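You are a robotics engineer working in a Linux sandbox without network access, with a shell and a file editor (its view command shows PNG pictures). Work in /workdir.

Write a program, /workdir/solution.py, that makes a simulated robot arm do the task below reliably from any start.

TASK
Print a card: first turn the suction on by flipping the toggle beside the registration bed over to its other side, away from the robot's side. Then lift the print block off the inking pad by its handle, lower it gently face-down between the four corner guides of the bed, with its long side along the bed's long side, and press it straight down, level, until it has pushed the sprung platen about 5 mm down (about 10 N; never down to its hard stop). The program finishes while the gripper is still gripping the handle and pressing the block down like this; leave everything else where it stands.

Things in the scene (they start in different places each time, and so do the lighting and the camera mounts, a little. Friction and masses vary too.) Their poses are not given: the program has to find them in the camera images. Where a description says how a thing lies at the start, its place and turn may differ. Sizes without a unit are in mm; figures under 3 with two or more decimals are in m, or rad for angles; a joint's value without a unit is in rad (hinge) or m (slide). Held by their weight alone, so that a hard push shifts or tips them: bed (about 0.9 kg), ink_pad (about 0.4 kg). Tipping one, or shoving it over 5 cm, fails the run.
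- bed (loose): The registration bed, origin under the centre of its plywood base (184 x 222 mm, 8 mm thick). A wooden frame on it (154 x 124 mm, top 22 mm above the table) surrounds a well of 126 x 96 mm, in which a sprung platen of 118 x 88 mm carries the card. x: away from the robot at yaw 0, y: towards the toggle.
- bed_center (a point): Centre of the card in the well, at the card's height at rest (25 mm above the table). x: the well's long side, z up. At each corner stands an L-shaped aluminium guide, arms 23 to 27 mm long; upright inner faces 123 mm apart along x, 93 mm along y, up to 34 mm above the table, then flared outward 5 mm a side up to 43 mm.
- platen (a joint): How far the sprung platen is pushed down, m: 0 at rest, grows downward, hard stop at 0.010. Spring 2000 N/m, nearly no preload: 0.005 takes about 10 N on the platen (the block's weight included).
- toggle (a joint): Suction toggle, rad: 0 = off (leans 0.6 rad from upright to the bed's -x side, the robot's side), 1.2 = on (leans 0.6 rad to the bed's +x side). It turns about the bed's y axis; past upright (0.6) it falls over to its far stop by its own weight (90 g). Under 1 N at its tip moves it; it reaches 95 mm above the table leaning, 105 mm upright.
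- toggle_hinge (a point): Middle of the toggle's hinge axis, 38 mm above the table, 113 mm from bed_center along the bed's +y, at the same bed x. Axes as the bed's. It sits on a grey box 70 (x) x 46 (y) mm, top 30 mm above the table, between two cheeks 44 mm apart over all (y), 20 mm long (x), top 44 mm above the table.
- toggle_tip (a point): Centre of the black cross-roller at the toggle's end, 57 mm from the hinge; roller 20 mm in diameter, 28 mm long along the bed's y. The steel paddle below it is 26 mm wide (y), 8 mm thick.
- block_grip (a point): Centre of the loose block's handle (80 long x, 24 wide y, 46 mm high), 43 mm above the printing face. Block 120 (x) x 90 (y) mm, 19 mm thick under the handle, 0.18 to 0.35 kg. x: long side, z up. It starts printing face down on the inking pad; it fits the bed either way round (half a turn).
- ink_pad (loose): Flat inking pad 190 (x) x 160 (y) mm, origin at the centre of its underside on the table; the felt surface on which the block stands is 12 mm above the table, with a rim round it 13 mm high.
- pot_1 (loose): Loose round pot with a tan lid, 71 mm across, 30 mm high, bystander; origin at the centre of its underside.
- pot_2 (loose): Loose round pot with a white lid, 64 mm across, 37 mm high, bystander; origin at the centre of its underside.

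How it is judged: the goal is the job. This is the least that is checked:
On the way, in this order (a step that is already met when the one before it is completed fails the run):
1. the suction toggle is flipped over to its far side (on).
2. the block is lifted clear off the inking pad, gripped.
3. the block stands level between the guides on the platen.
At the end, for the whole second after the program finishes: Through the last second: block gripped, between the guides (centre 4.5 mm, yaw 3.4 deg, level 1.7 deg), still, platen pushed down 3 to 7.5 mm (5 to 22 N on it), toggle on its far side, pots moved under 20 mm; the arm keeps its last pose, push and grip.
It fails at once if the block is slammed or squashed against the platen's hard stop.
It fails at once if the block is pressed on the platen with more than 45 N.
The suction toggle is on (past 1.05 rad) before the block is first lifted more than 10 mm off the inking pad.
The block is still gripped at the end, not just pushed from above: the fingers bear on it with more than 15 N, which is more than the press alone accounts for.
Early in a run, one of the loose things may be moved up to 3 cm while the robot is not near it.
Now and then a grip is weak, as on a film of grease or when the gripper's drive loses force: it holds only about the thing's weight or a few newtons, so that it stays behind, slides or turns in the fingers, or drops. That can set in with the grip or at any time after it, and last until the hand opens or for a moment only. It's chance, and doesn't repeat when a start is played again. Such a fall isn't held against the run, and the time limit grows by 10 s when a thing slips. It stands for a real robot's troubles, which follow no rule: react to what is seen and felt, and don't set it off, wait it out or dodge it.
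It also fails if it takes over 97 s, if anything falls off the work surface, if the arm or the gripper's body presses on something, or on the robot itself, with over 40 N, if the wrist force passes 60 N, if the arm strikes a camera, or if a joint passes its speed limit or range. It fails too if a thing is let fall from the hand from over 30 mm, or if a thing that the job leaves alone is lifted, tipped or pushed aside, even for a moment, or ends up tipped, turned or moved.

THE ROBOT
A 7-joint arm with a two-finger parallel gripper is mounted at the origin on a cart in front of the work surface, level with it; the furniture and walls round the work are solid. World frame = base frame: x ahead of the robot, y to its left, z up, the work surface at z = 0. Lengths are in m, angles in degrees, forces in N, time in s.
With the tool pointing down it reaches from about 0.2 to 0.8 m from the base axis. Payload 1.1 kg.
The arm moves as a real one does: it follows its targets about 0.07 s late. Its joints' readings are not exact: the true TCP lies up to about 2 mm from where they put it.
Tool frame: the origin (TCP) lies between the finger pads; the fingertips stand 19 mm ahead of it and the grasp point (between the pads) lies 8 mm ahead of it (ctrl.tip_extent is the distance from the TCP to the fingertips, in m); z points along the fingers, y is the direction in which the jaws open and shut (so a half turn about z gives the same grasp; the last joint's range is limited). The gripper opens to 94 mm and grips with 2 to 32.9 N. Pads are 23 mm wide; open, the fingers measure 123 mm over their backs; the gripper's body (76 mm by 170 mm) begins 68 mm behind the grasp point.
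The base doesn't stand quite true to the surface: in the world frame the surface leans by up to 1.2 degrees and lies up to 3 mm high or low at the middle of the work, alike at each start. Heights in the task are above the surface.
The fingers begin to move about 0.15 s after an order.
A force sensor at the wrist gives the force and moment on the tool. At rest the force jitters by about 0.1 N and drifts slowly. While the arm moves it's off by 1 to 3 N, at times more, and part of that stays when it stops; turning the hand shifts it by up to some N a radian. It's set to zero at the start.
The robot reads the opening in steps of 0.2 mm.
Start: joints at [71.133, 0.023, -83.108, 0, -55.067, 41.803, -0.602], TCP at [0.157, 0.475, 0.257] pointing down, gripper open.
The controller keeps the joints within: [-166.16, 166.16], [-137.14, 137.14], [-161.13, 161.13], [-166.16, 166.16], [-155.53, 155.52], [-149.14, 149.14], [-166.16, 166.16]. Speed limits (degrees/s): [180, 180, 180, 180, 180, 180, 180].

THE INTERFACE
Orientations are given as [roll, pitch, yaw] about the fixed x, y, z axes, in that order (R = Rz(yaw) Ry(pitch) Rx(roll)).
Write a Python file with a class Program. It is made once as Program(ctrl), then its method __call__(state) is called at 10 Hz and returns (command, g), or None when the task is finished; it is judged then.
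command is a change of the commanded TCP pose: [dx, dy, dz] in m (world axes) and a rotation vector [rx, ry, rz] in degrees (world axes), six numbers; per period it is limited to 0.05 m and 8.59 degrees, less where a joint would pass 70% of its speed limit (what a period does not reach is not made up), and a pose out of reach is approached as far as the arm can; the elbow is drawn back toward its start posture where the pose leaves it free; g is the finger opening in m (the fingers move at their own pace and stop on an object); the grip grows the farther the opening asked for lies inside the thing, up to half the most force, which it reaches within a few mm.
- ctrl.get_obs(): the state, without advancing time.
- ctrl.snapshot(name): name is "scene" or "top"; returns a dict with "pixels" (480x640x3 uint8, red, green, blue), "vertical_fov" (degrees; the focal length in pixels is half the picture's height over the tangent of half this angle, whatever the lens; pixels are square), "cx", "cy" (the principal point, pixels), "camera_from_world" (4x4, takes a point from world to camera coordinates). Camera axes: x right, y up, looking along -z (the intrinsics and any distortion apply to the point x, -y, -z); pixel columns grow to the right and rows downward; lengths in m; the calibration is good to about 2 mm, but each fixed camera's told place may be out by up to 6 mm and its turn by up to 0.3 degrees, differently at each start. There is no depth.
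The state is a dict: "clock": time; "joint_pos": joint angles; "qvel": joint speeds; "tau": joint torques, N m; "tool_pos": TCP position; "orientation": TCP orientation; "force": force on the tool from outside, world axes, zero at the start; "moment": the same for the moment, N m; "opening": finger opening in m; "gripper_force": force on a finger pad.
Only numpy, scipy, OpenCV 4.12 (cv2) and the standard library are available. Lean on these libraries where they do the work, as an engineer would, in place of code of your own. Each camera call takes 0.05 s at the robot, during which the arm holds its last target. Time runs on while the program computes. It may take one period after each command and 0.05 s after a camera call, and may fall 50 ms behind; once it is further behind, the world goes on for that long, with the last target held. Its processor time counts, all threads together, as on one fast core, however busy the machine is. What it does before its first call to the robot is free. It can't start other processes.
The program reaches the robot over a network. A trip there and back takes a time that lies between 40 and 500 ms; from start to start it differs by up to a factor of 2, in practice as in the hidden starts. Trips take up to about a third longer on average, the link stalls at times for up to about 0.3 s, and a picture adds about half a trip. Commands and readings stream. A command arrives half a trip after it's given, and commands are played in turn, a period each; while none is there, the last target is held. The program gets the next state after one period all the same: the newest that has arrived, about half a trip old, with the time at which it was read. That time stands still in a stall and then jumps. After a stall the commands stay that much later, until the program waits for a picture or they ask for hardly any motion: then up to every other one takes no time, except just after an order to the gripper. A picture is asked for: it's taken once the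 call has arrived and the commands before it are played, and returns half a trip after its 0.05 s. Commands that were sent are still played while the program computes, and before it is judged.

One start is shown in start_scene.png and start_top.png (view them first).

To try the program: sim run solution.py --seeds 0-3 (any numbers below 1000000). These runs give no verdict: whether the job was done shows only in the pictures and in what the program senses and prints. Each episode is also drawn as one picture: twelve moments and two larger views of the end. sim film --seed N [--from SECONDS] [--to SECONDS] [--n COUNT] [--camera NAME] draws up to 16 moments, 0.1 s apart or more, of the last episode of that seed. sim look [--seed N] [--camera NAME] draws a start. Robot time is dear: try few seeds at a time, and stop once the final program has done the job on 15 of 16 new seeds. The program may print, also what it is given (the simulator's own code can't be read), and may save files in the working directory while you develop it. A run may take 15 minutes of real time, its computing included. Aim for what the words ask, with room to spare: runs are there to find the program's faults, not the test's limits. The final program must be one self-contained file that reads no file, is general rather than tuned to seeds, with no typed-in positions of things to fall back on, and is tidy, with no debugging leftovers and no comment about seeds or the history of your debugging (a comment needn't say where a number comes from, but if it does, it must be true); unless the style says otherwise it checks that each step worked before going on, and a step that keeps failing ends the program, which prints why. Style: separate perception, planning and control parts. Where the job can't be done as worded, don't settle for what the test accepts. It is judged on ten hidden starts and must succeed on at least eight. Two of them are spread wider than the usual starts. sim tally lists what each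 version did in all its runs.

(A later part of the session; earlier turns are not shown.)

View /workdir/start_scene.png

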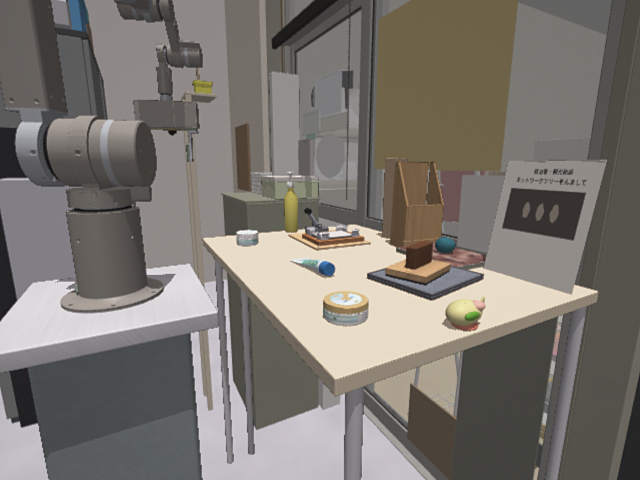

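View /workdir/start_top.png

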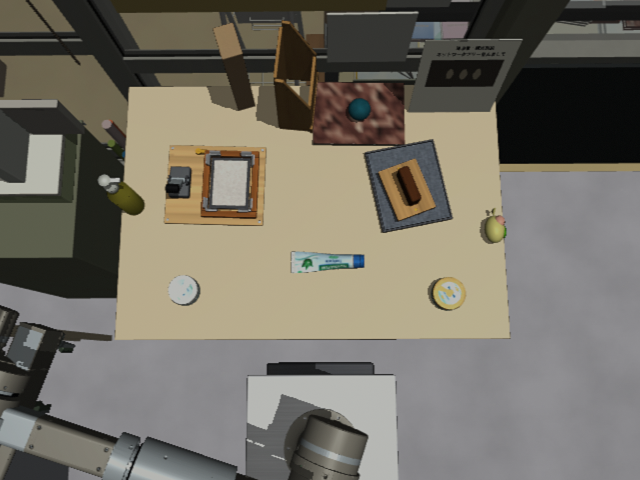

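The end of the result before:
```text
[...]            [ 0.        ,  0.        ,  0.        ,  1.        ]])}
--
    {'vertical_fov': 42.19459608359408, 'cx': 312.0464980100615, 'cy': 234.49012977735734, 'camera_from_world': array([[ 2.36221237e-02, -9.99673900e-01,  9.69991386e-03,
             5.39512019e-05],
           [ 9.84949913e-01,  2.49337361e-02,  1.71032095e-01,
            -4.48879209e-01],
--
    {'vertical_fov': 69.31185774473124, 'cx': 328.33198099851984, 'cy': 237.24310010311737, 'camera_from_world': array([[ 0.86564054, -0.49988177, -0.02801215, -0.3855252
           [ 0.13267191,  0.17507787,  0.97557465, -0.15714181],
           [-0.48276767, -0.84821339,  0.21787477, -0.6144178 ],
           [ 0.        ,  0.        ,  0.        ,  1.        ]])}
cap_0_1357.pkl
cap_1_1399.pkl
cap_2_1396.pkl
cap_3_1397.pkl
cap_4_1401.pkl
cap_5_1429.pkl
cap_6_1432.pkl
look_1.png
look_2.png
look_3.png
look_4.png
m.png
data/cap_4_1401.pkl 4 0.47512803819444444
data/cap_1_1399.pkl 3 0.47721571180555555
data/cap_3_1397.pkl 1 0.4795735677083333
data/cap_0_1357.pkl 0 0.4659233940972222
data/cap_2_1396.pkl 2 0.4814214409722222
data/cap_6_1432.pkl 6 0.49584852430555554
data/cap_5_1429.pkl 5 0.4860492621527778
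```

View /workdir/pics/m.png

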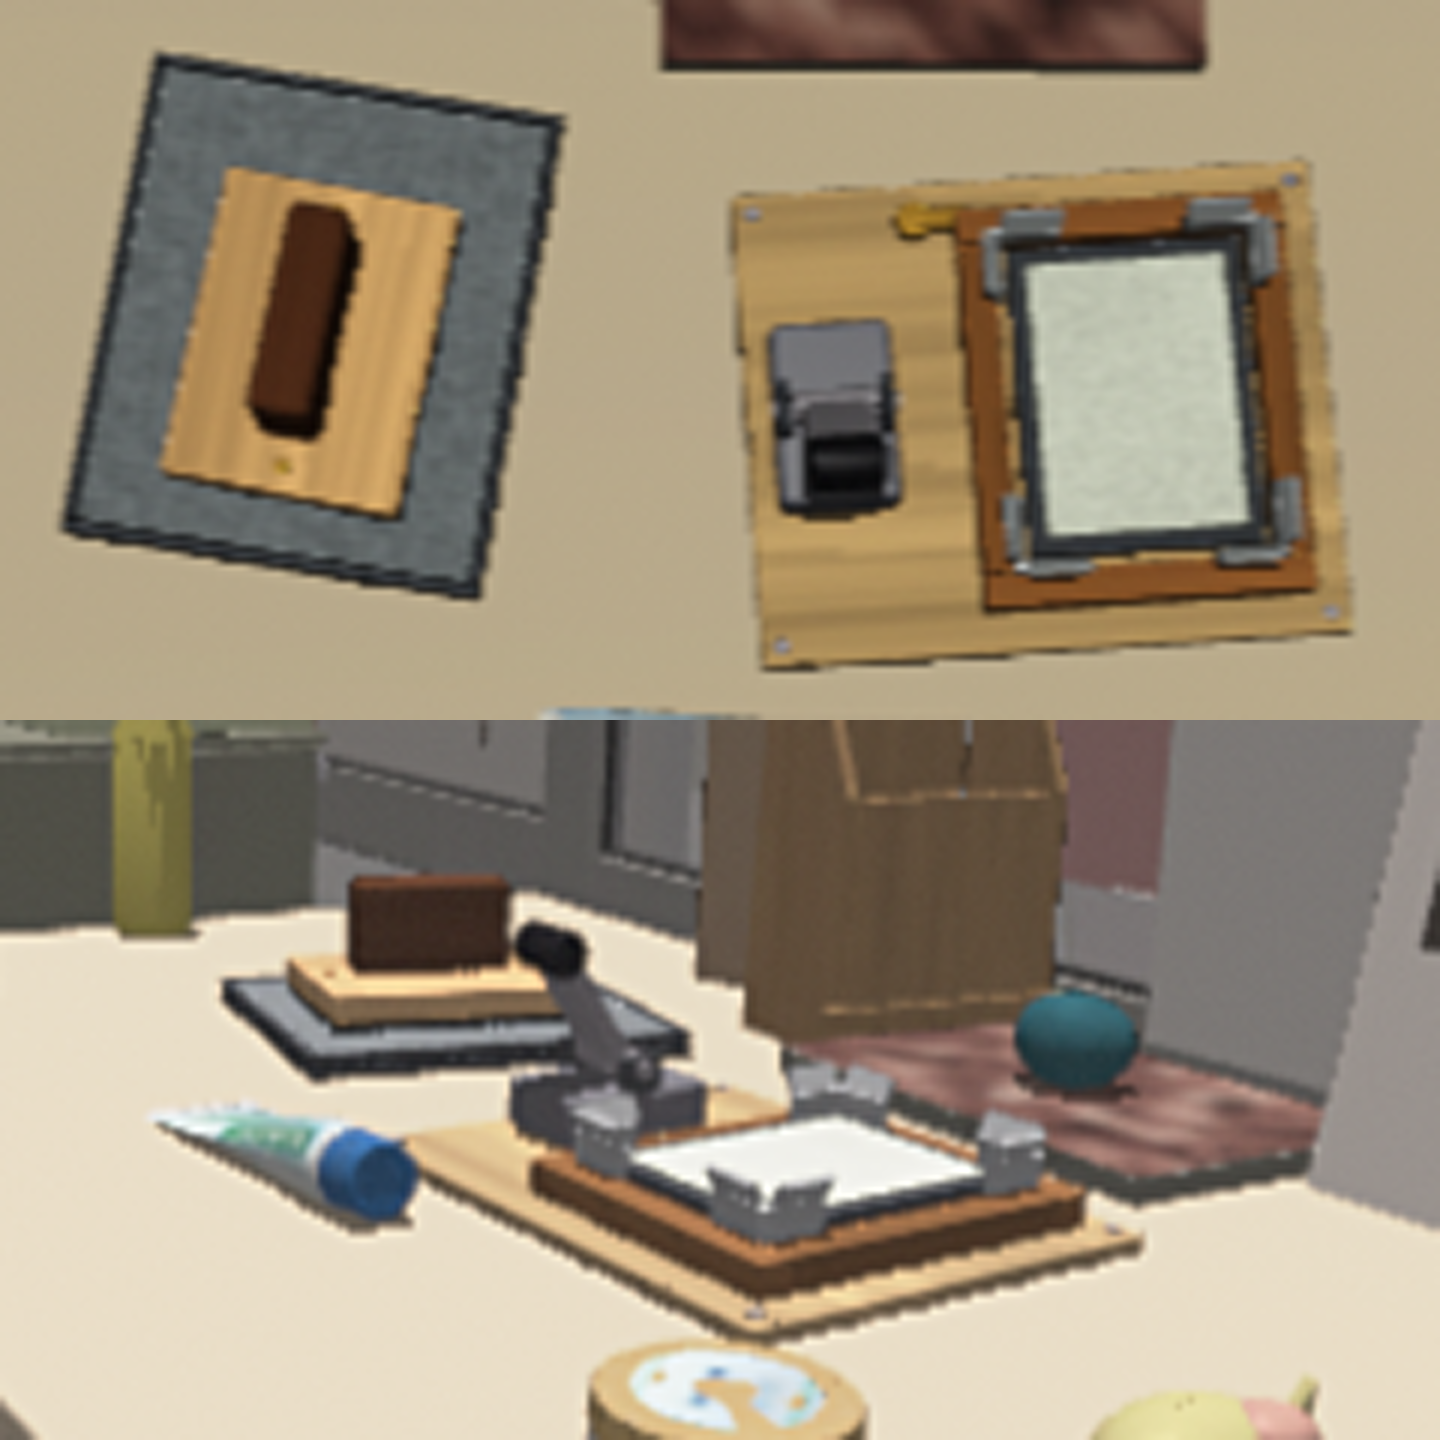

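```bash
cd /workdir; cat > per0.py <<'E'
import cv2, numpy as np
from scipy.spatial.transform import Rotation as Rot
class View:
    def __init__(s, snap):
        s.img=snap['pixels'].astype(np.float32)
        f=240/np.tan(np.radians(snap['vertical_fov'])/2)
        s.K=np.array([[f,0,snap['cx']],[0,f,snap['cy']],[0,0,1]])
        T=np.array(snap['camera_from_world'])
        s.P=s.K@np.diag([1,-1,-1])@T[:3]
        s.c=np.linalg.inv(T)[:3,3]
    def proj(s,p):
        h=np.asarray(p)@s.P[:,:3].T+s.P[:,3]; return h[...,:2]/h[...,2:]
    def back(s,uv,z):
        d=np.linalg.solve(s.P[:,:3],[*uv,1]); return s.c+d*(z-s.c[2])/d[2]
    def samp(s,p):
        uv=s.proj(p).astype(np.float32); return cv2.remap(s.img,uv[...,0],uv[...,1],cv2.INTER_LINEAR)
BED=[((0,.034),(.184,.222),(180,145,85)),((0,0),(.154,.124),(125,70,30)),((0,0),(.124,.094),(45,48,52)),((0,0),(.108,.078),(195,195,185)),((0,.113),(.07,.046),(75,75,80))]
BLK=[((0,0),(.136,.106),(100,100,100)),((0,0),(.12,.09),(190,145,80)),((0,0),(.086,.03),(60,28,15))]
def coarse(v,model,z):
    r=.004
    X,Y=np.meshgrid(np.arange(.2,.85,r),np.arange(-.5,.5,r),indexing='ij')
    m=np.log(v.samp(np.dstack([X,Y,0*X+z]))+20)
    best=[]
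    n=int(max(np.hypot(abs(c[0])+s[0]/2,abs(c[1])+s[1]/2) for c,s,_ in model)/r)
    g=np.arange(-n,n+1)*r; A,B=np.meshgrid(g,g,indexing='ij')
    for yaw in np.radians(np.arange(-40,41,2)):
        a=A*np.cos(yaw)+B*np.sin(yaw); b=-A*np.sin(yaw)+B*np.cos(yaw)
        t=np.zeros(A.shape+(3,),np.float32); k=np.zeros(A.shape,np.uint8)
        for c,s,col in model:
            i=(abs(a-c[0])<s[0]/2)&(abs(b-c[1])<s[1]/2); t[i]=np.log(np.array(col)+20); k[i]=1
        sc=np.nan_to_num(cv2.matchTemplate(m,t,cv2.TM_CCOEFF_NORMED,mask=k),posinf=0)
        i,j=np.unravel_index(sc.argmax(),sc.shape); best.append((sc[i,j],X[i+n,j+n],Y[i+n,j+n],yaw))
    return np.array(max(best))
E
cat > t0.py <<'E'
from per0 import *
import pickle
np.set_printoptions(precision=4,suppress=True)
out=[]
for s in range(7):
    d=pickle.load(open(f'data/s{s}.pkl','rb')); v=View(d['top'])
    X,Y=np.meshgrid(np.arange(.33,.45,.001),np.arange(-.11,.11,.001),indexing='ij')
    t=v.samp(np.dstack([X,Y,0*X+.015])); t=np.log(t[...,2]+10)-np.log(t[...,0]+10)
    if s==0: t0=t[25:-25,18:-18]
    sc=cv2.matchTemplate(t,t0,cv2.TM_CCOEFF_NORMED)
    print(s,v.c,View(d['scene']).c,np.array(np.unravel_index(sc.argmax(),sc.shape))-[25,18],coarse(v,BED,.025),coarse(v,BLK,.04))
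E
python3 t0.py
```

```text
0 [0.2284 0.0494 1.3716] [ 0.0398 -0.7145  0.2516] [0 0] [ 0.736   0.528   0.168  -0.2793] [ 0.8617  0.576  -0.132   0.2793]
1 [0.2282 0.0387 1.3673] [ 0.056  -0.6961  0.2538] [-8  8] [ 0.7446  0.476  -0.228   0.2793] [ 0.8348  0.58    0.24   -0.1047]
2 [0.2149 0.0314 1.3964] [ 0.0353 -0.7147  0.2603] [2 2] [ 0.7235  0.54   -0.188   0.0349] [0.7225 0.54   0.144  0.1047]
3 [0.2301 0.031  1.3911] [ 0.0449 -0.703   0.2643] [-3 -5] [ 0.7944  0.532  -0.164   0.0698] [ 0.856   0.556   0.144  -0.2094]
4 [0.2303 0.0368 1.3639] [ 0.0516 -0.6921  0.2755] [-10   2] [ 0.6912  0.568   0.18   -0.2443] [ 0.8381  0.544  -0.168  -0.1047]
5 [0.2052 0.0373 1.3943] [ 0.0467 -0.6868  0.2525] [-5  1] [ 0.7581  0.512  -0.244  -0.1047] [ 0.8465  0.516   0.188  -0.2094]
6 [0.213  0.0186 1.3952] [ 0.058  -0.6864  0.2764] [-2 -2] [ 0.7432  0.556  -0.244   0.1047] [0.8165 0.58   0.164  0.    ]
```

```bash
cd /workdir; cat per0.py > ex.py; cat >> ex.py <<'E'
import pickle,os
def down(yaw): return Rot.from_euler('xyz',[np.pi,0,np.pi+yaw])
class Program:
    def __init__(s,c):
        s.c=c; s.gen=None; s.log=[]; s.pics=[]; s.g=.094
    def __call__(s,st):
        s.st=st
        if s.gen is None:
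            s.p=st['tool_pos'].copy(); s.R=Rot.from_euler('xyz',st['orientation'],degrees=True); s.gen=s.run()
        r=next(s.gen,None); s.log.append(dict(st,cmd=s.p.copy(),g=s.g))
        if r is None: pickle.dump((s.log,s.pics),open('/workdir/data/ex_%d.pkl'%(s.bed[2]>0),'wb'))
        return r
    def step(s,p,R):
        c=np.r_[p-s.p,(R*s.R.inv()).as_rotvec(degrees=True)]; s.p=p; s.R=R; return c,s.g
    def move(s,p,R=None,v=.2):
        p=np.array(p); R=s.R if R is None else R; p0,R0=s.p,s.R; w=(R*R0.inv()).as_rotvec()
        n=int(max(np.linalg.norm(p-p0)/v,np.linalg.norm(w)/.7,.3)*15)
        for i in range(1,n+1):
            u=i/n; u=u*u*(3-2*u); yield s.step(p0+(p-p0)*u,Rot.from_rotvec(w*u)*R0)
    def wait(s,n):
        for i in range(n): yield s.step(s.p,s.R)
    def pic(s):
        d={n:s.c.snapshot(n) for n in('top','scene')}; d['st']=s.c.get_obs(); s.pics.append(d); return d
    def run(s):
        v=View(s.pic()['top']); s.bed=bed=coarse(v,BED,.025); b=coarse(v,BLK,.04)
        h=bed[1:3]+.113*np.array([-np.sin(bed[3]),np.cos(bed[3])])
        yield from s.move([.33,.25,.15],down(0)); yield from s.wait(3); s.pic()
        yield from s.move([h[0]-.08,h[1],.15],down(bed[3])); yield from s.wait(3); s.pic()
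        yield from s.move([b[1],b[2],.15],down(b[3]))
        yield from s.move([b[1],b[2],.068]); yield from s.wait(3); s.pic()
        s.g=0.0; yield from s.wait(15); s.pic()
        yield from s.move([b[1],b[2],.18]); yield from s.wait(6); s.pic()
        yield from s.move([bed[1],bed[2],.18],down(bed[3]))
        yield from s.move([bed[1],bed[2],.115]); yield from s.wait(6); s.pic()
E
sim run ex.py --seeds 3; sim run ex.py --seeds 0
cat > v.py <<'E'
from per0 import *
import pickle
for k in (0,1):
    log,pics=pickle.load(open(f'data/ex_{k}.pkl','rb'))
    rows=[]
    for n in('top','scene'):
        r=[]
        for d in pics[1:]:
            v=View(d[n]); u=v.proj(d['st']['tool_pos']); r.append(cv2.resize(cv2.getRectSubPix(d[n]['pixels'],(170,150),tuple(np.round(u)+.5)),None,fx=3,fy=3,interpolation=cv2.INTER_CUBIC)[...,::-1])
        rows+= [np.hstack(r[:3]),np.hstack(r[3:])]
    cv2.imwrite(f'pics/m{k}.png',np.vstack(rows))
E
python3 v.py; ls pics
```

View /workdir/pics/m0.png

View /workdir/pics/m1.png

```text
seed 3: ran (22.72 s, 1.3 s of it while the program computed)
  peaks (forces smoothed over 0.04 s; joint_speed as a share of its limit): {'wrist_N': 5.07, 'joint_speed': 0.2}
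seed 3 drawn, picture: /workdir/pics/film_8_3.png
1 run
seed 0: ran (23.94 s, 1.23 s of it while the program computed)
  peaks (forces smoothed over 0.04 s; joint_speed as a share of its limit): {'wrist_N': 3.6, 'joint_speed': 0.24}
seed 0 drawn, picture: /workdir/pics/film_9_0.png
1 run
film_8_3.png
film_9_0.png
look_1.png
look_2.png
look_3.png
look_4.png
m.png
m0.png
m1.png
```

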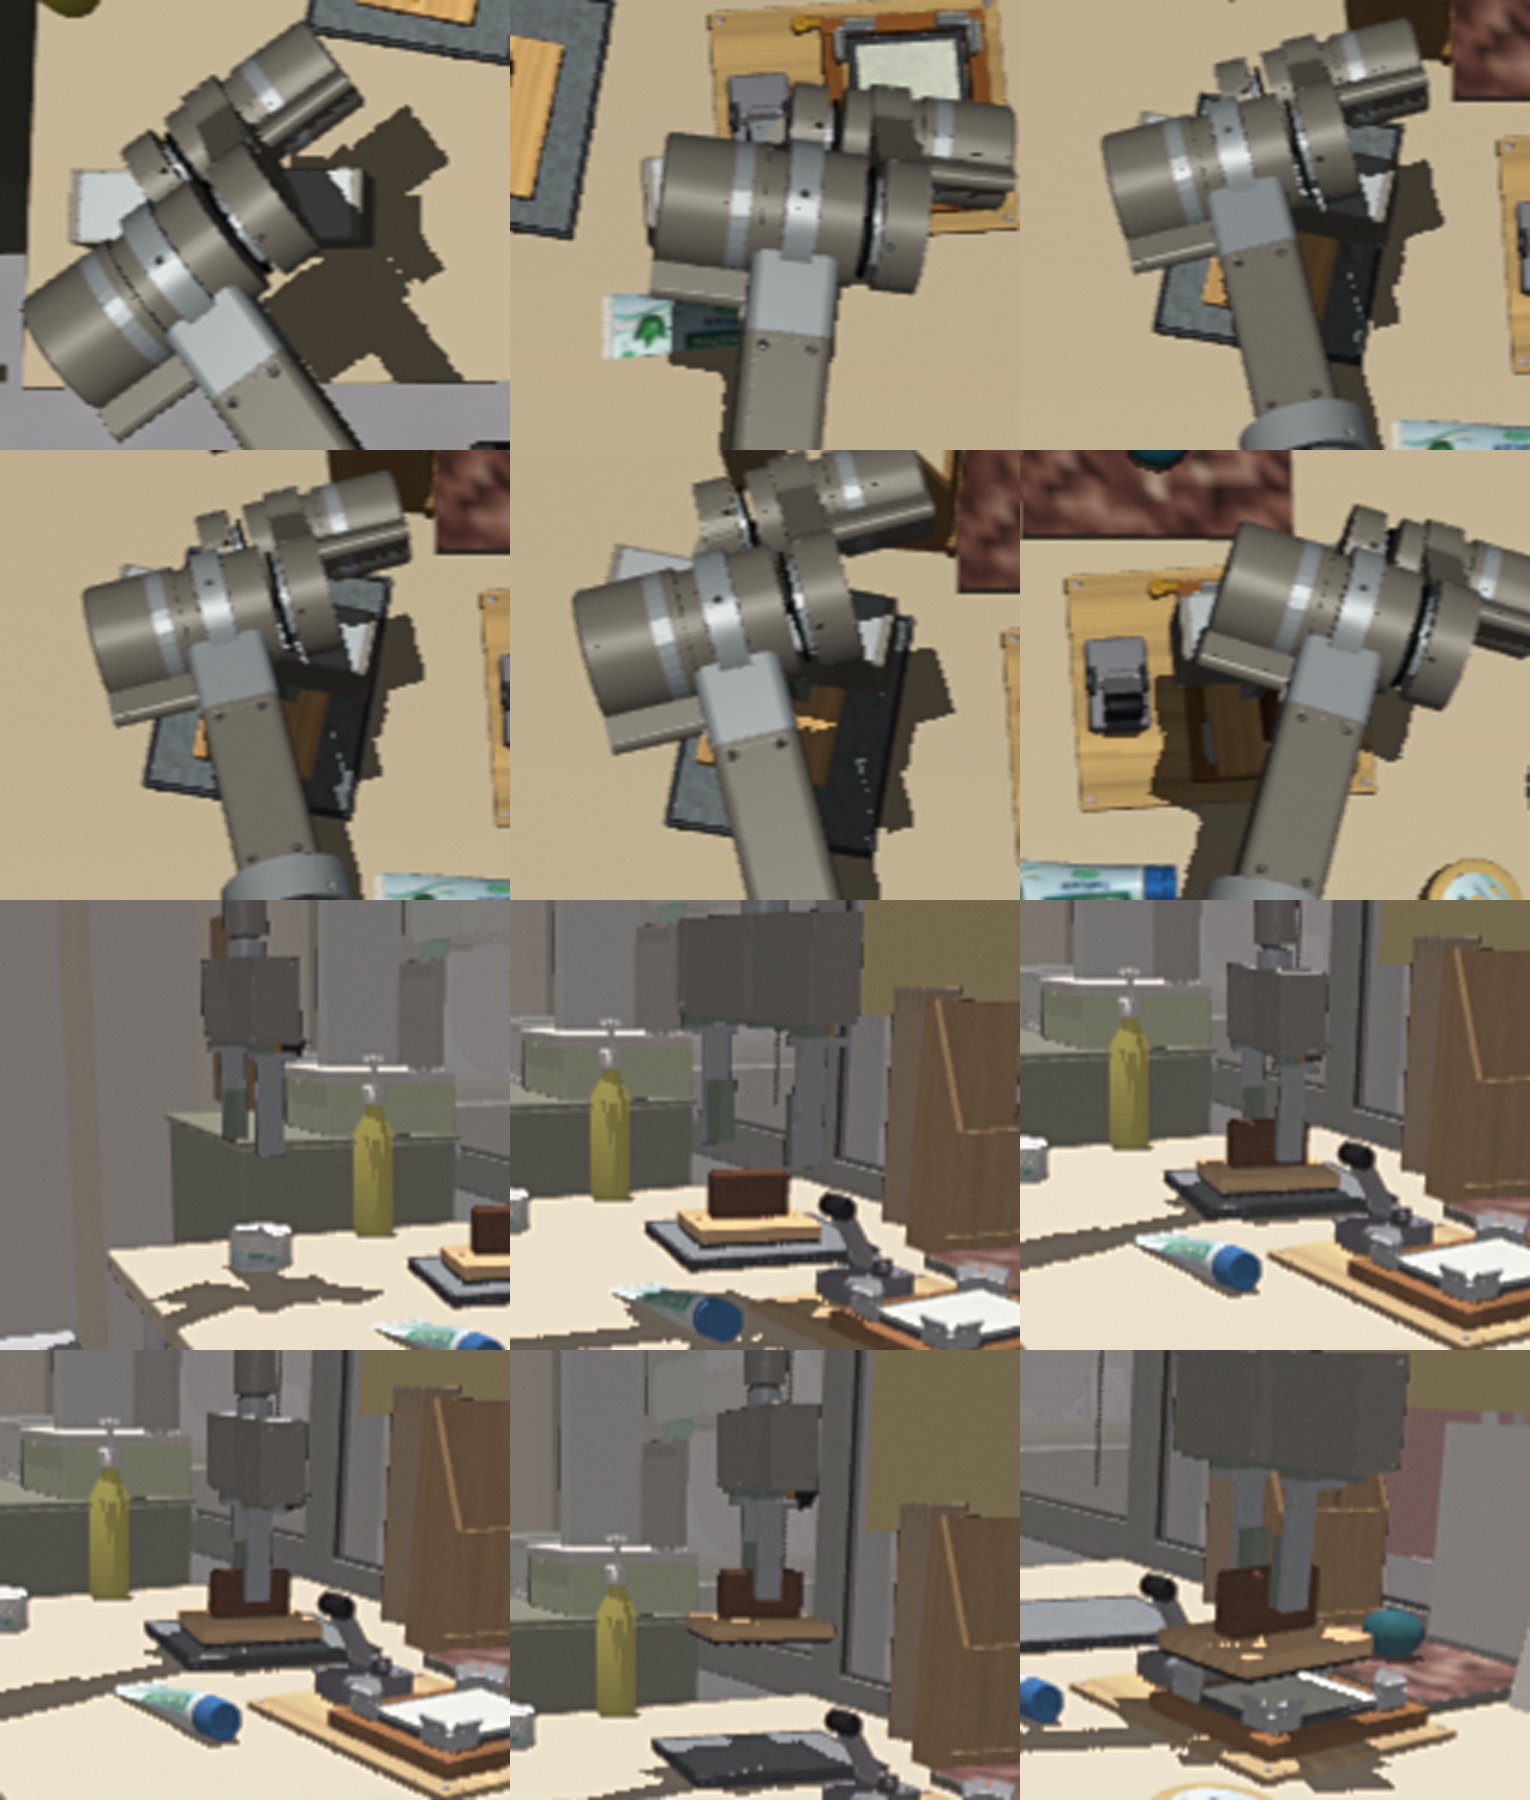

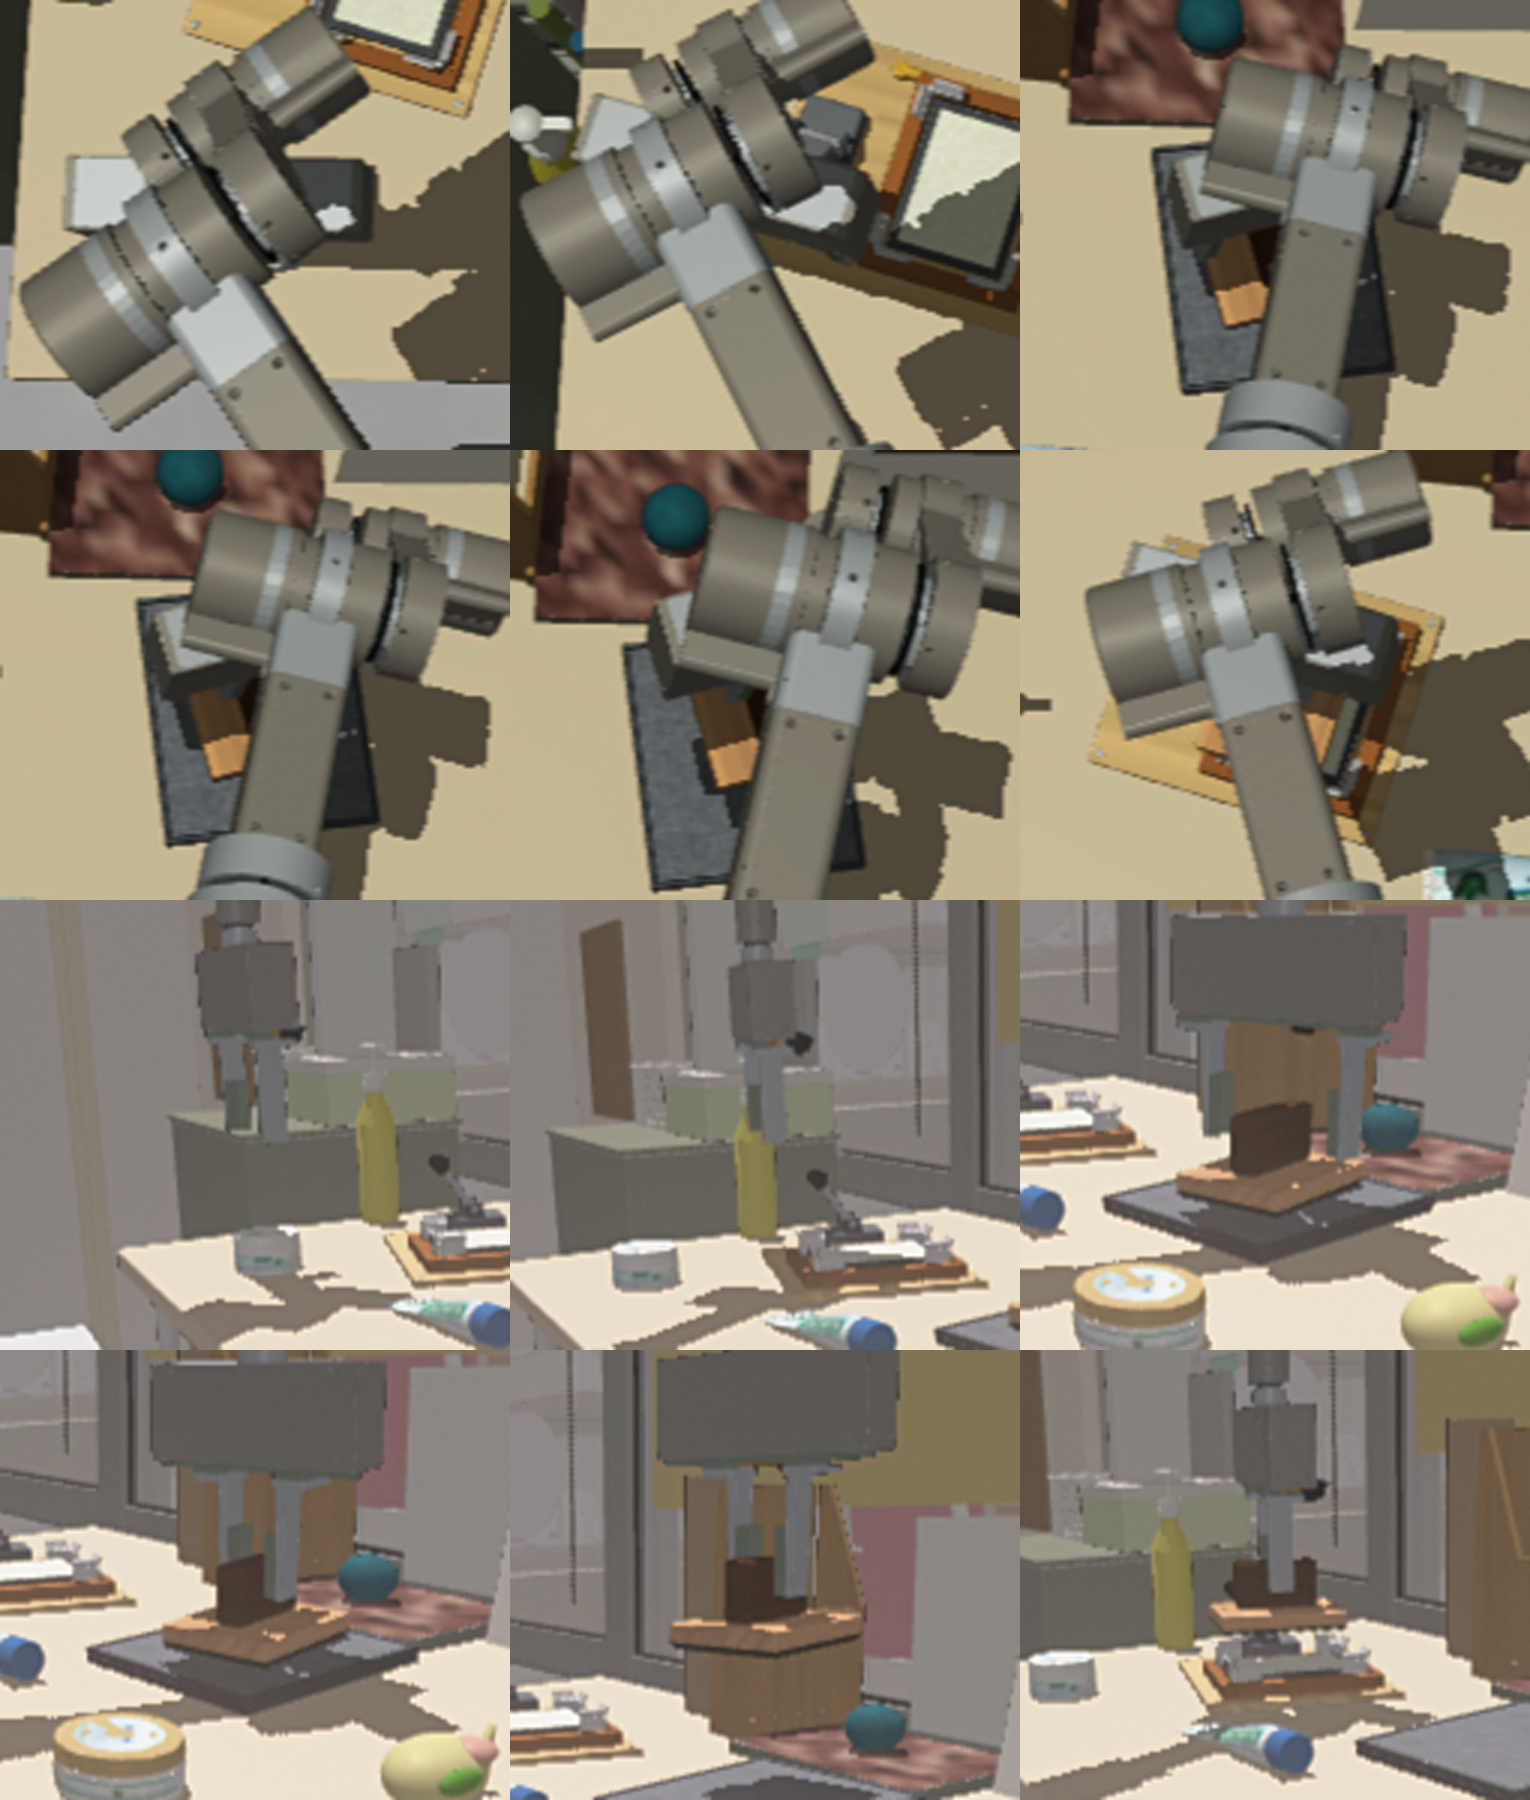

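```bash
cd /workdir; python3 -c "
import pickle,numpy as np
np.set_printoptions(precision=2,suppress=True,linewidth=200)
for k in (1,0):
  log,pics=pickle.load(open(f'data/ex_{k}.pkl','rb'))
  for l in log[::2 if k else 4]: print('%.2f'%l['clock'],(l['cmd']*1e3).round(),((l['tool_pos']-l['cmd'])*1e3).round(1),l['orientation'].round(1),l['force'].round(1),(l['moment']*1e3).round(),'%.1f %.1f'%(l['opening']*1e3,l['gripper_force']))
  print(l['joint_pos'])
"
```

View /workdir/pics/film_8_3.png

```text
0.00 [157. 473. 256.] [-0.8  1.   0.5] [ 180.    -0.1 -108.3] [0. 0. 0.] [-3. -2. -4.] 94.0 0.0
2.27 [163. 466. 253.] [-6.4  8.3  3.9] [ 180.    -0.1 -108.3] [ 0.   0.1 -0. ] [-1.  7.  8.] 94.0 0.0
2.48 [173. 453. 246.] [-16.8  21.7  10.3] [ 180.    -0.1 -108.3] [-0.1 -0.1 -0.1] [ 1. -2. -3.] 94.0 0.0
2.68 [187. 434. 238.] [-27.2  38.7  21. ] [ 180.     0.5 -109.9] [-0.2  0.7 -0.4] [38.  4.  7.] 94.0 0.0
2.88 [205. 412. 227.] [-34.6  46.2  23.3] [ 180.     0.2 -113.8] [ 0.2 -0.8  0.1] [ 5. -3.  8.] 94.0 0.0
3.08 [223. 388. 216.] [-39.9  52.5  25.8] [ 180.     0.1 -119.4] [1.  1.6 0.7] [-1.  2.  4.] 94.0 0.0
3.28 [243. 362. 203.] [-43.5  57.1  28.1] [ 180.     0.1 -126.1] [ 0.8 -0.3 -0.2] [ 9.  7. -8.] 94.0 0.0
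3.48 [263. 337. 191.] [-45.  59.  29.] [ 180.     0.1 -133.7] [ 0.3  1.3 -0.6] [21.  6. -3.] 94.0 0.0
3.68 [282. 312. 180.] [-44.3  58.   28.5] [ 180.     0.1 -141.9] [ 0.5 -0.5  0.3] [ 2. -5. 21.] 94.0 0.0
3.88 [299. 290. 169.] [-41.5  54.3  26.7] [ 179.9    0.1 -150.1] [ 1.7 -0.5 -0.4] [ -4. -27.  -0.] 94.0 0.0
4.08 [313. 272. 160.] [-37.4  48.6  24. ] [ 180.     0.1 -157.7] [ 1.2 -1.9  0.2] [ -9. -19.  10.] 94.0 0.0
4.28 [324. 258. 154.] [-30.9  38.2  19.3] [-180.    -0.1 -165.1] [ 0.8 -0.6 -0. ] [ -9. -16.   5.] 94.0 0.0
4.48 [329. 251. 150.] [-21.5  25.7  13.3] [-179.9   -0.1 -171.4] [ 0.7 -0.1 -0.8] [ -4. -22.   6.] 94.0 0.0
4.68 [330. 250. 150.] [-9.5 12.2  7.5] [ 179.9    0.1 -176.2] [ 0.4 -2.4  0.3] [-22. -22.  11.] 94.0 0.0
4.88 [330. 250. 150.] [-1.8  3.3  4.2] [ 179.8    0.3 -179.2] [ 1.1 -1.5  0.1] [-23. -21.  22.] 94.0 0.0
6.08 [343. 252. 150.] [-12.5  -2.2   0.8] [180.    0.1 180. ] [ 0.6 -1.2  0. ] [-24.  -7.   7.] 94.0 0.0
6.28 [375. 258. 150.] [-44.4  -7.8   0.8] [180.    0.1 180. ] [ 0.5 -1.1 -0.2] [-21.  -9.   9.] 94.0 0.0
6.48 [415. 265. 150.] [-80.7 -14.5  -3.1] [-179.7   -0.2  179.3] [-0.7 -1.6 -0.4] [-36.  37.   7.] 94.0 0.0
6.68 [452. 272. 150.] [-89.4 -15.3  -2.1] [-179.8   -0.1  176.4] [ 2.4 -1.3  0.7] [-31.  -8.  15.] 94.0 0.0
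6.88 [476. 276. 150.] [-74.7 -12.6  -2.6] [-179.8   -0.1  172.3] [ 1.9 -1.1  1.9] [-20. -45.   7.] 94.0 0.0
7.08 [479. 277. 150.] [-40.7  -6.5  -3. ] [-179.8   -0.1  168.3] [ 0.9 -1.1  0.9] [-17. -31.  16.] 94.0 0.0
7.28 [479. 277. 150.] [-10.6  -1.2  -3.4] [-179.8   -0.1  165.1] [ 1.4 -1.4 -0.7] [-35. -49.  10.] 94.0 0.0
8.47 [480. 272. 150.] [-0.9  5.3 -0.1] [-180.     0.1  164. ] [ 1.2 -1.2 -0.1] [-23. -45.  22.] 94.0 0.0
8.68 [484. 258. 150.] [-4.2 19.1 -0.1] [-180.     0.1  164. ] [ 1.2 -1.2 -0.2] [-29. -32.  19.] 94.0 0.0
8.88 [489. 237. 150.] [-7.6 38.4  1.9] [179.9   0.2 164.2] [ 0.6 -1.1 -0.9] [-26. -22.  16.] 94.0 0.0
9.07 [495. 209. 150.] [-10.   55.9   4.7] [179.7   0.4 165.1] [ 0.1 -1.7  0.4] [-25. -26.  16.] 94.0 0.0
9.28 [503. 176. 150.] [-14.6  67.3   2.4] [179.9   0.2 166.7] [ 1.  -1.1  0.5] [-28. -10.  13.] 94.0 0.0
9.47 [511. 140. 150.] [-17.2  78.8   2.5] [179.9   0.2 168.6] [ 1.1 -1.9  0.2] [-25. -24.  17.] 94.0 0.0
9.68 [521. 102. 150.] [-18.6  84.8   2.6] [179.9   0.2 171.2] [ 1.9 -2.1  1.2] [-31. -18.   2.] 94.0 0.0
9.87 [530.  62. 150.] [-20.   90.4   2.6] [180.    0.3 173.8] [ 0.2 -1.2 -0.4] [-13. -14.  18.] 94.0 0.0
10.07 [539.  23. 150.] [-20.   90.    2.6] [-180.     0.3  176.9] [ 1.   0.5 -0.6] [-15. -29.  10.] 94.0 0.0
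10.28 [548. -14. 150.] [-21.8  87.7   2.6] [-180.     0.3  180. ] [-0.5 -1.8 -0.1] [-31. -20.   9.] 94.0 0.0
10.47 [556. -49. 150.] [-23.2  82.8   2.4] [-179.9    0.1 -176.9] [ 1.6 -0.6  0.4] [-14. -13.  18.] 94.0 0.0
10.68 [563. -79. 150.] [-21.2  75.    2.5] [-179.9    0.1 -174. ] [ 1.4 -1.6  1.6] [-13. -15.  17.] 94.0 0.0
10.88 [ 569. -104.  150.] [-18.7  64.3   2.6] [-179.9    0.1 -171.2] [ 0.2 -1.6 -0.2] [-18. -12.  13.] 94.0 0.0
11.07 [ 573. -121.  150.] [-15.8  51.7   2.6] [-179.9    0.1 -168.9] [ 1.5 -0.8 -0.9] [-27.  -5.  16.] 94.0 0.0
11.28 [ 576. -131.  150.] [-11.8  34.6   2.7] [-179.9    0.  -166.8] [-0.1 -0.7  0.5] [-17.   8. -10.] 94.0 0.0
11.47 [ 576. -132.  144.] [-7.  16.2  8.7] [-179.9    0.  -165.3] [ 0.6 -1.2 -1.5] [-13. -17.  -3.] 94.0 0.0
11.68 [ 576. -132.  109.] [-1.9  2.9 42.4] [-179.9    0.1 -164.3] [ 0.7 -1.4  0.3] [-29. -25.  -5.] 94.0 0.0
11.87 [ 576. -132.   74.] [-0.3 -0.6 76. ] [-179.9    0.  -164. ] [ 0.3 -0.9 -0.2] [-10. -17.  14.] 94.0 0.0
12.07 [ 576. -132.   68.] [ 3.5 -1.5 60.7] [-179.6    0.5 -164. ] [ 1.3 -0.7 -0. ] [ -5. -19.   0.] 94.0 0.0
12.27 [ 576. -132.   68.] [-0.4 -0.5 16.8] [-180.    -0.1 -164. ] [ 0.1  0.3 -1. ] [-1.  5.  3.] 94.0 0.0
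13.47 [ 576. -132.   68.] [-0.3  0.5 -0.7] [ 179.9    0.  -164. ] [ 0.9 -0.4 -0.1] [-16. -14.   4.] 94.0 0.0
13.67 [ 576. -132.   68.] [-0.3  0.5 -0.7] [ 179.9    0.  -164. ] [ 0.9 -0.4 -0.1] [-10. -17.   7.] 94.0 0.0
13.87 [ 576. -132.   68.] [0.1 0.4 0.3] [ 180.     0.1 -164. ] [ 0.8 -0.4  0.1] [ -9. -23.   7.] 89.5 0.0
14.07 [ 576. -132.   68.] [0.1 0.4 0.4] [ 180.     0.1 -164. ] [ 0.8 -0.3 -0. ] [  2. -15.  13.] 51.9 0.0
14.27 [ 576. -132.   68.] [0.2 0.6 0.4] [ 180.     0.2 -164. ] [ 0.5 -0.4  1.1] [-35. -43.   4.] 24.0 16.3
14.47 [ 576. -132.   68.] [0.2 0.6 0.4] [ 180.     0.2 -164. ] [ 0.6 -0.4  1.2] [-63. -45.   9.] 24.0 16.3
14.68 [ 576. -132.   68.] [0.2 0.6 0.5] [ 180.     0.2 -164. ] [ 1.4 -0.7 -0.6] [-114. -154.    2.] 24.0 16.3
14.87 [ 576. -132.   73.] [-0.3  0.7 -4.3] [ 179.9    0.1 -164. ] [ 0.7 -0.6 -2. ] [-43. -47.   4.] 24.0 16.3
16.07 [ 576. -132.  103.] [ -0.    0.1 -34.4] [-180.     0.1 -164. ] [ 0.6 -0.9 -2.2] [-25.  -2.  -1.] 24.0 16.3
16.26 [ 576. -132.  145.] [  0.5  -0.1 -75. ] [-180.     0.2 -164. ] [ 0.8 -1.  -2.4] [-50. -12.  10.] 24.0 16.3
16.40 [ 576. -132.  175.] [ -1.    0.3 -94.7] [ 179.9   -0.1 -164. ] [-0.7 -1.5 -2.6] [-22.   6.   4.] 24.0 16.3
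16.67 [ 576. -132.  180.] [  2.6  -0.5 -51.6] [-179.8    0.5 -164. ] [ 1.6 -0.4 -0.3] [ -48. -135.   16.] 24.0 16.3
16.86 [ 576. -132.  180.] [ -0.4   0.2 -24.1] [ 180.    0. -164.] [ 1.6 -1.4 -1.6] [-10. -12.   7.] 24.0 16.3
17.07 [ 576. -132.  180.] [ 1.2 -0.2  1.6] [-179.9    0.3 -164. ] [ 0.9 -1.1 -1.2] [-18.  -7.  11.] 24.0 16.3
17.27 [ 576. -130.  180.] [ 0.8 -1.8  2.2] [-179.9    0.2 -164. ] [ 0.7 -0.5 -1.9] [-14.  -2.  13.] 24.0 16.3
18.51 [ 574. -117.  180.] [  3.  -14.3   2.1] [-180.     0.2 -163.9] [ 0.7 -0.7 -1.9] [-30.  -9.  -5.] 24.0 16.3
18.72 [570. -93. 180.] [  6.3 -38.    1.3] [ 180.     0.1 -164.1] [ 0.7 -0.8 -1.9] [-31.  -9.  11.] 24.0 16.3
18.92 [565. -60. 180.] [  9.7 -60.8  -2.9] [ 179.8   -0.2 -165.2] [ 2.  -0.9 -2.4] [-62. -62.  14.] 24.0 16.3
19.12 [558. -22. 180.] [ 12.8 -78.1  -1.6] [ 179.9   -0.1 -167.4] [-0.1 -1.4 -1. ] [-54. -25.  17.] 24.0 16.3
19.32 [552.  18. 180.] [ 14.5 -88.9  -1.5] [ 179.9   -0.1 -170.6] [ 0.2 -1.8 -2.6] [-48. -19.  11.] 24.0 16.3
19.51 [546.  58. 180.] [ 15.4 -94.7  -1.4] [ 179.9   -0.1 -174.3] [ 1.2 -1.6 -1.7] [-40. -24.  -1.] 24.0 16.3
19.70 [539.  96. 180.] [ 15.3 -94.3  -1.3] [ 180.    -0.1 -178.4] [ 0.9 -1.6 -3. ] [-36. -16.  14.] 24.0 16.3
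19.90 [534. 129. 180.] [ 13.9 -85.8  -1.2] [180.   -0.1 177.3] [-1.1 -2.  -1.9] [-22. -25.  24.] 24.0 16.3
20.12 [530. 153. 180.] [ 11.  -68.   -1.2] [-180.    -0.1  172.8] [ 1.6 -1.9 -2.3] [-26. -23.   8.] 24.0 16.3
20.32 [528. 166. 180.] [  6.7 -47.1  -1.2] [-179.9   -0.1  169.2] [ 1.7 -0.7 -2.4] [-26. -13.  21.] 24.0 16.3
20.51 [528. 168. 170.] [  0.6 -23.1   8.9] [-179.9   -0.1  166.5] [-0.1 -1.5 -2.3] [-26. -18.  13.] 24.0 16.3
20.71 [528. 168. 125.] [-3.3 -5.6 53.6] [-179.9   -0.2  164.7] [ 0.9 -1.1 -3.2] [-5.  2. 11.] 24.0 16.3
20.91 [528. 168. 115.] [-1.3  0.7 63.8] [-180.    -0.   164.1] [-0.4 -1.8 -2.7] [-55. 121.   8.] 24.0 16.3
21.12 [528. 168. 115.] [ 2.2  1.2 28.3] [179.9   0.4 164. ] [ 2.5 -0.8 -2.3] [-47.   9.  13.] 24.0 16.3
21.30 [528. 168. 115.] [-1.8 -0.1 -1.8] [-179.7   -0.2  164.1] [ 0.3 -0.4 -3.8] [-19.   7.  22.] 24.0 16.3
21.52 [528. 168. 115.] [-1.1  0.2 -1.9] [-179.8   -0.1  164.1] [ 0.5 -1.  -2.2] [-29.  -3.   9.] 24.0 16.3
[ 17.23  12.93 -87.25  -0.11 -46.77  33.26  33.19]
0.00 [157. 473. 256.] [-0.8  1.   0.5] [ 180.    -0.1 -108.3] [0. 0. 0.] [-3. -3. -5.] 94.0 0.0
2.40 [173. 453. 246.] [-16.8  21.7  10.5] [ 180.    -0.1 -108.4] [-0.2 -0.4  0.2] [-1.  7. -6.] 94.0 0.0
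2.80 [204. 412. 227.] [-32.   42.7  21.4] [ 180.     0.2 -114.9] [ 0.  -0.8 -0.7] [ 2. 12.  7.] 94.0 0.0
3.20 [243. 362. 203.] [-39.8  52.3  25.8] [ 180.     0.1 -127.7] [-0.4 -0.6 -0.6] [14.  3.  6.] 94.0 0.0
3.60 [282. 312. 179.] [-40.2  52.6  25.9] [ 180.     0.1 -143.6] [-0.8 -0.1  0.3] [-9.  4.  1.] 94.0 0.0
4.00 [313. 272. 160.] [-32.9  42.4  21.1] [ 180.     0.1 -159.7] [ 0.6 -1.7  0.4] [-2. -4.  8.] 94.0 0.0
4.40 [329. 251. 150.] [-17.9  21.6  11.4] [-180.    -0.  -172.7] [ 0.4 -0.7 -0.1] [-11.  -8.  -3.] 94.0 0.0
4.80 [330. 250. 150.] [-0.6  2.   3.7] [ 179.8    0.3 -179.6] [ 0.  -0.3 -1.1] [ -8. -11.   8.] 94.0 0.0
6.03 [338. 228. 150.] [-8.  22.5  0.8] [180.    0.1 180. ] [ 0.1 -0.3 -0.5] [-5.  0.  1.] 94.0 0.0
6.42 [360. 172. 150.] [-20.9  57.2  -1.2] [-179.9   -0.  -179.6] [ 0.3 -0.4 -0.9] [ 9. 16.  5.] 94.0 0.0
6.82 [387.  99. 150.] [-27.7  75.5  -0. ] [-180.     0.1 -178.9] [-0.2 -0.6 -0.6] [ 6. 19. -1.] 94.0 0.0
7.22 [415.  27. 150.] [-29.4  73.7  -0. ] [-180.     0.1 -177.9] [ 1.  -0.3 -0.7] [ 5. 16.  1.] 94.0 0.0
7.62 [436. -29. 150.] [-29.1  67.1  -1.1] [-179.9   -0.1 -177.1] [-0.   0.9 -0.7] [67. 49. 14.] 94.0 0.0
8.03 [444. -51. 150.] [-14.6  30.8  -0.8] [-179.9   -0.1 -176.4] [-0.8 -0.5  0.5] [-12.   6.   8.] 94.0 0.0
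8.43 [445. -49. 150.] [-2.  -1.6  0.5] [-179.9    0.1 -176.1] [ 0.1 -1.4 -0.4] [-17.   5.   2.] 94.0 0.0
9.71 [470.  -6. 150.] [-24.8 -44.9   0.9] [-180.     0.1 -176.5] [-0.8 -1.1 -0.4] [-43.  27.   5.] 94.0 0.0
10.11 [510.  65. 150.] [-40.6 -73.3   0.9] [ 180.     0.1 -180. ] [-0.5  0.2 -0.7] [-12.  19.   1.] 94.0 0.0
10.51 [546. 126. 150.] [-35.3 -64.4   0.7] [180.    0.1 174.3] [-1.3  0.5  0.2] [12. 17.  9.] 94.0 0.0
10.91 [556. 144. 144.] [-10.1 -20.2   6.4] [180.    0.1 169.4] [-0.3 -0.5 -0.2] [35. -3. -3.] 94.0 0.0
11.31 [556. 144.  74.] [ 2.3  1.1 74.2] [179.8   0.3 168. ] [-0.1 -0.2  0.1] [-8. 13. -1.] 94.0 0.0
11.71 [556. 144.  68.] [-0.7  0.4  6.7] [-180.    -0.1  168. ] [-0.2  0.  -0.9] [4. 3. 9.] 94.0 0.0
12.93 [556. 144.  68.] [-0.4  0.9 -0.6] [-180.     0.   168.1] [ 0.1 -0.4 -0.7] [1. 8. 8.] 94.0 0.0
13.34 [556. 144.  68.] [-0.1  1.   0.4] [-180.     0.1  168.1] [-0.2 -0.5 -0.2] [-4. 12. -6.] 40.0 0.0
13.74 [556. 144.  68.] [-0.1  0.8  0.4] [-180.     0.1  168.1] [0.6 0.4 0.3] [ 46. -63.   5.] 24.0 16.4
14.14 [556. 144.  73.] [-0.6  0.7 -4.2] [-179.9    0.1  168.1] [-0.2 -0.4 -3.8] [-5. 18.  3.] 24.0 16.3
15.37 [556. 144. 145.] [  0.    0.8 -73.2] [-179.9    0.   168.1] [ 1.   0.  -4.9] [  1. -40.   0.] 24.0 16.3
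15.77 [556. 144. 180.] [  1.1   0.1 -34.3] [180.    0.2 168. ] [-0.1 -0.8 -4.4] [-10.  27.   8.] 24.0 16.3
16.17 [556. 144. 180.] [ 0.6 -0.   1.8] [-180.     0.2  168. ] [-0.3 -0.7 -3.9] [-7. 26. -2.] 24.0 16.3
17.38 [555. 130. 180.] [ 1.6 14.8  1.8] [179.9   0.2 168. ] [-0.4 -0.7 -4. ] [-7.  9.  3.] 24.0 16.3
17.78 [551.  76. 180.] [ 4.2 56.5 -0.8] [-179.9   -0.1  168.8] [ 0.3  0.8 -4. ] [43. 21. -2.] 24.0 16.3
18.18 [545.   0. 180.] [ 6.3 80.1  0.6] [-180.     0.1  171.4] [ 1.5 -2.1 -3.7] [10. 17.  8.] 24.0 16.3
18.58 [539. -78. 180.] [ 6.4 81.6  0.7] [-180.     0.1  175.4] [ 0.3 -0.1 -4.1] [-4. 11.  0.] 24.0 16.3
18.98 [ 534. -139.  180.] [ 4.1 64.4  0.8] [-180.     0.1  179.5] [-0.6 -0.1 -2.7] [-29.  20.   2.] 24.0 16.3
19.38 [ 532. -164.  180.] [-2.7 27.7  0.5] [ 180.    -0.1 -177.4] [ 0.3 -2.2 -3.8] [-58.  15.  -2.] 24.0 16.3
19.78 [ 532. -164.  115.] [-0.7  0.5 65.5] [ 180.     0.1 -176.1] [ 0.4 -1.4 -2.7] [-39.  -4.   6.] 24.0 16.3
20.18 [ 532. -164.  115.] [-1.9  0.8 -0.3] [ 179.8   -0.3 -176. ] [-0.1 -1.3 -6.3] [-0. 37.  4.] 24.0 16.3
[-17.7   13.2  -86.75   0.06 -46.77  33.62 -21.66]
```

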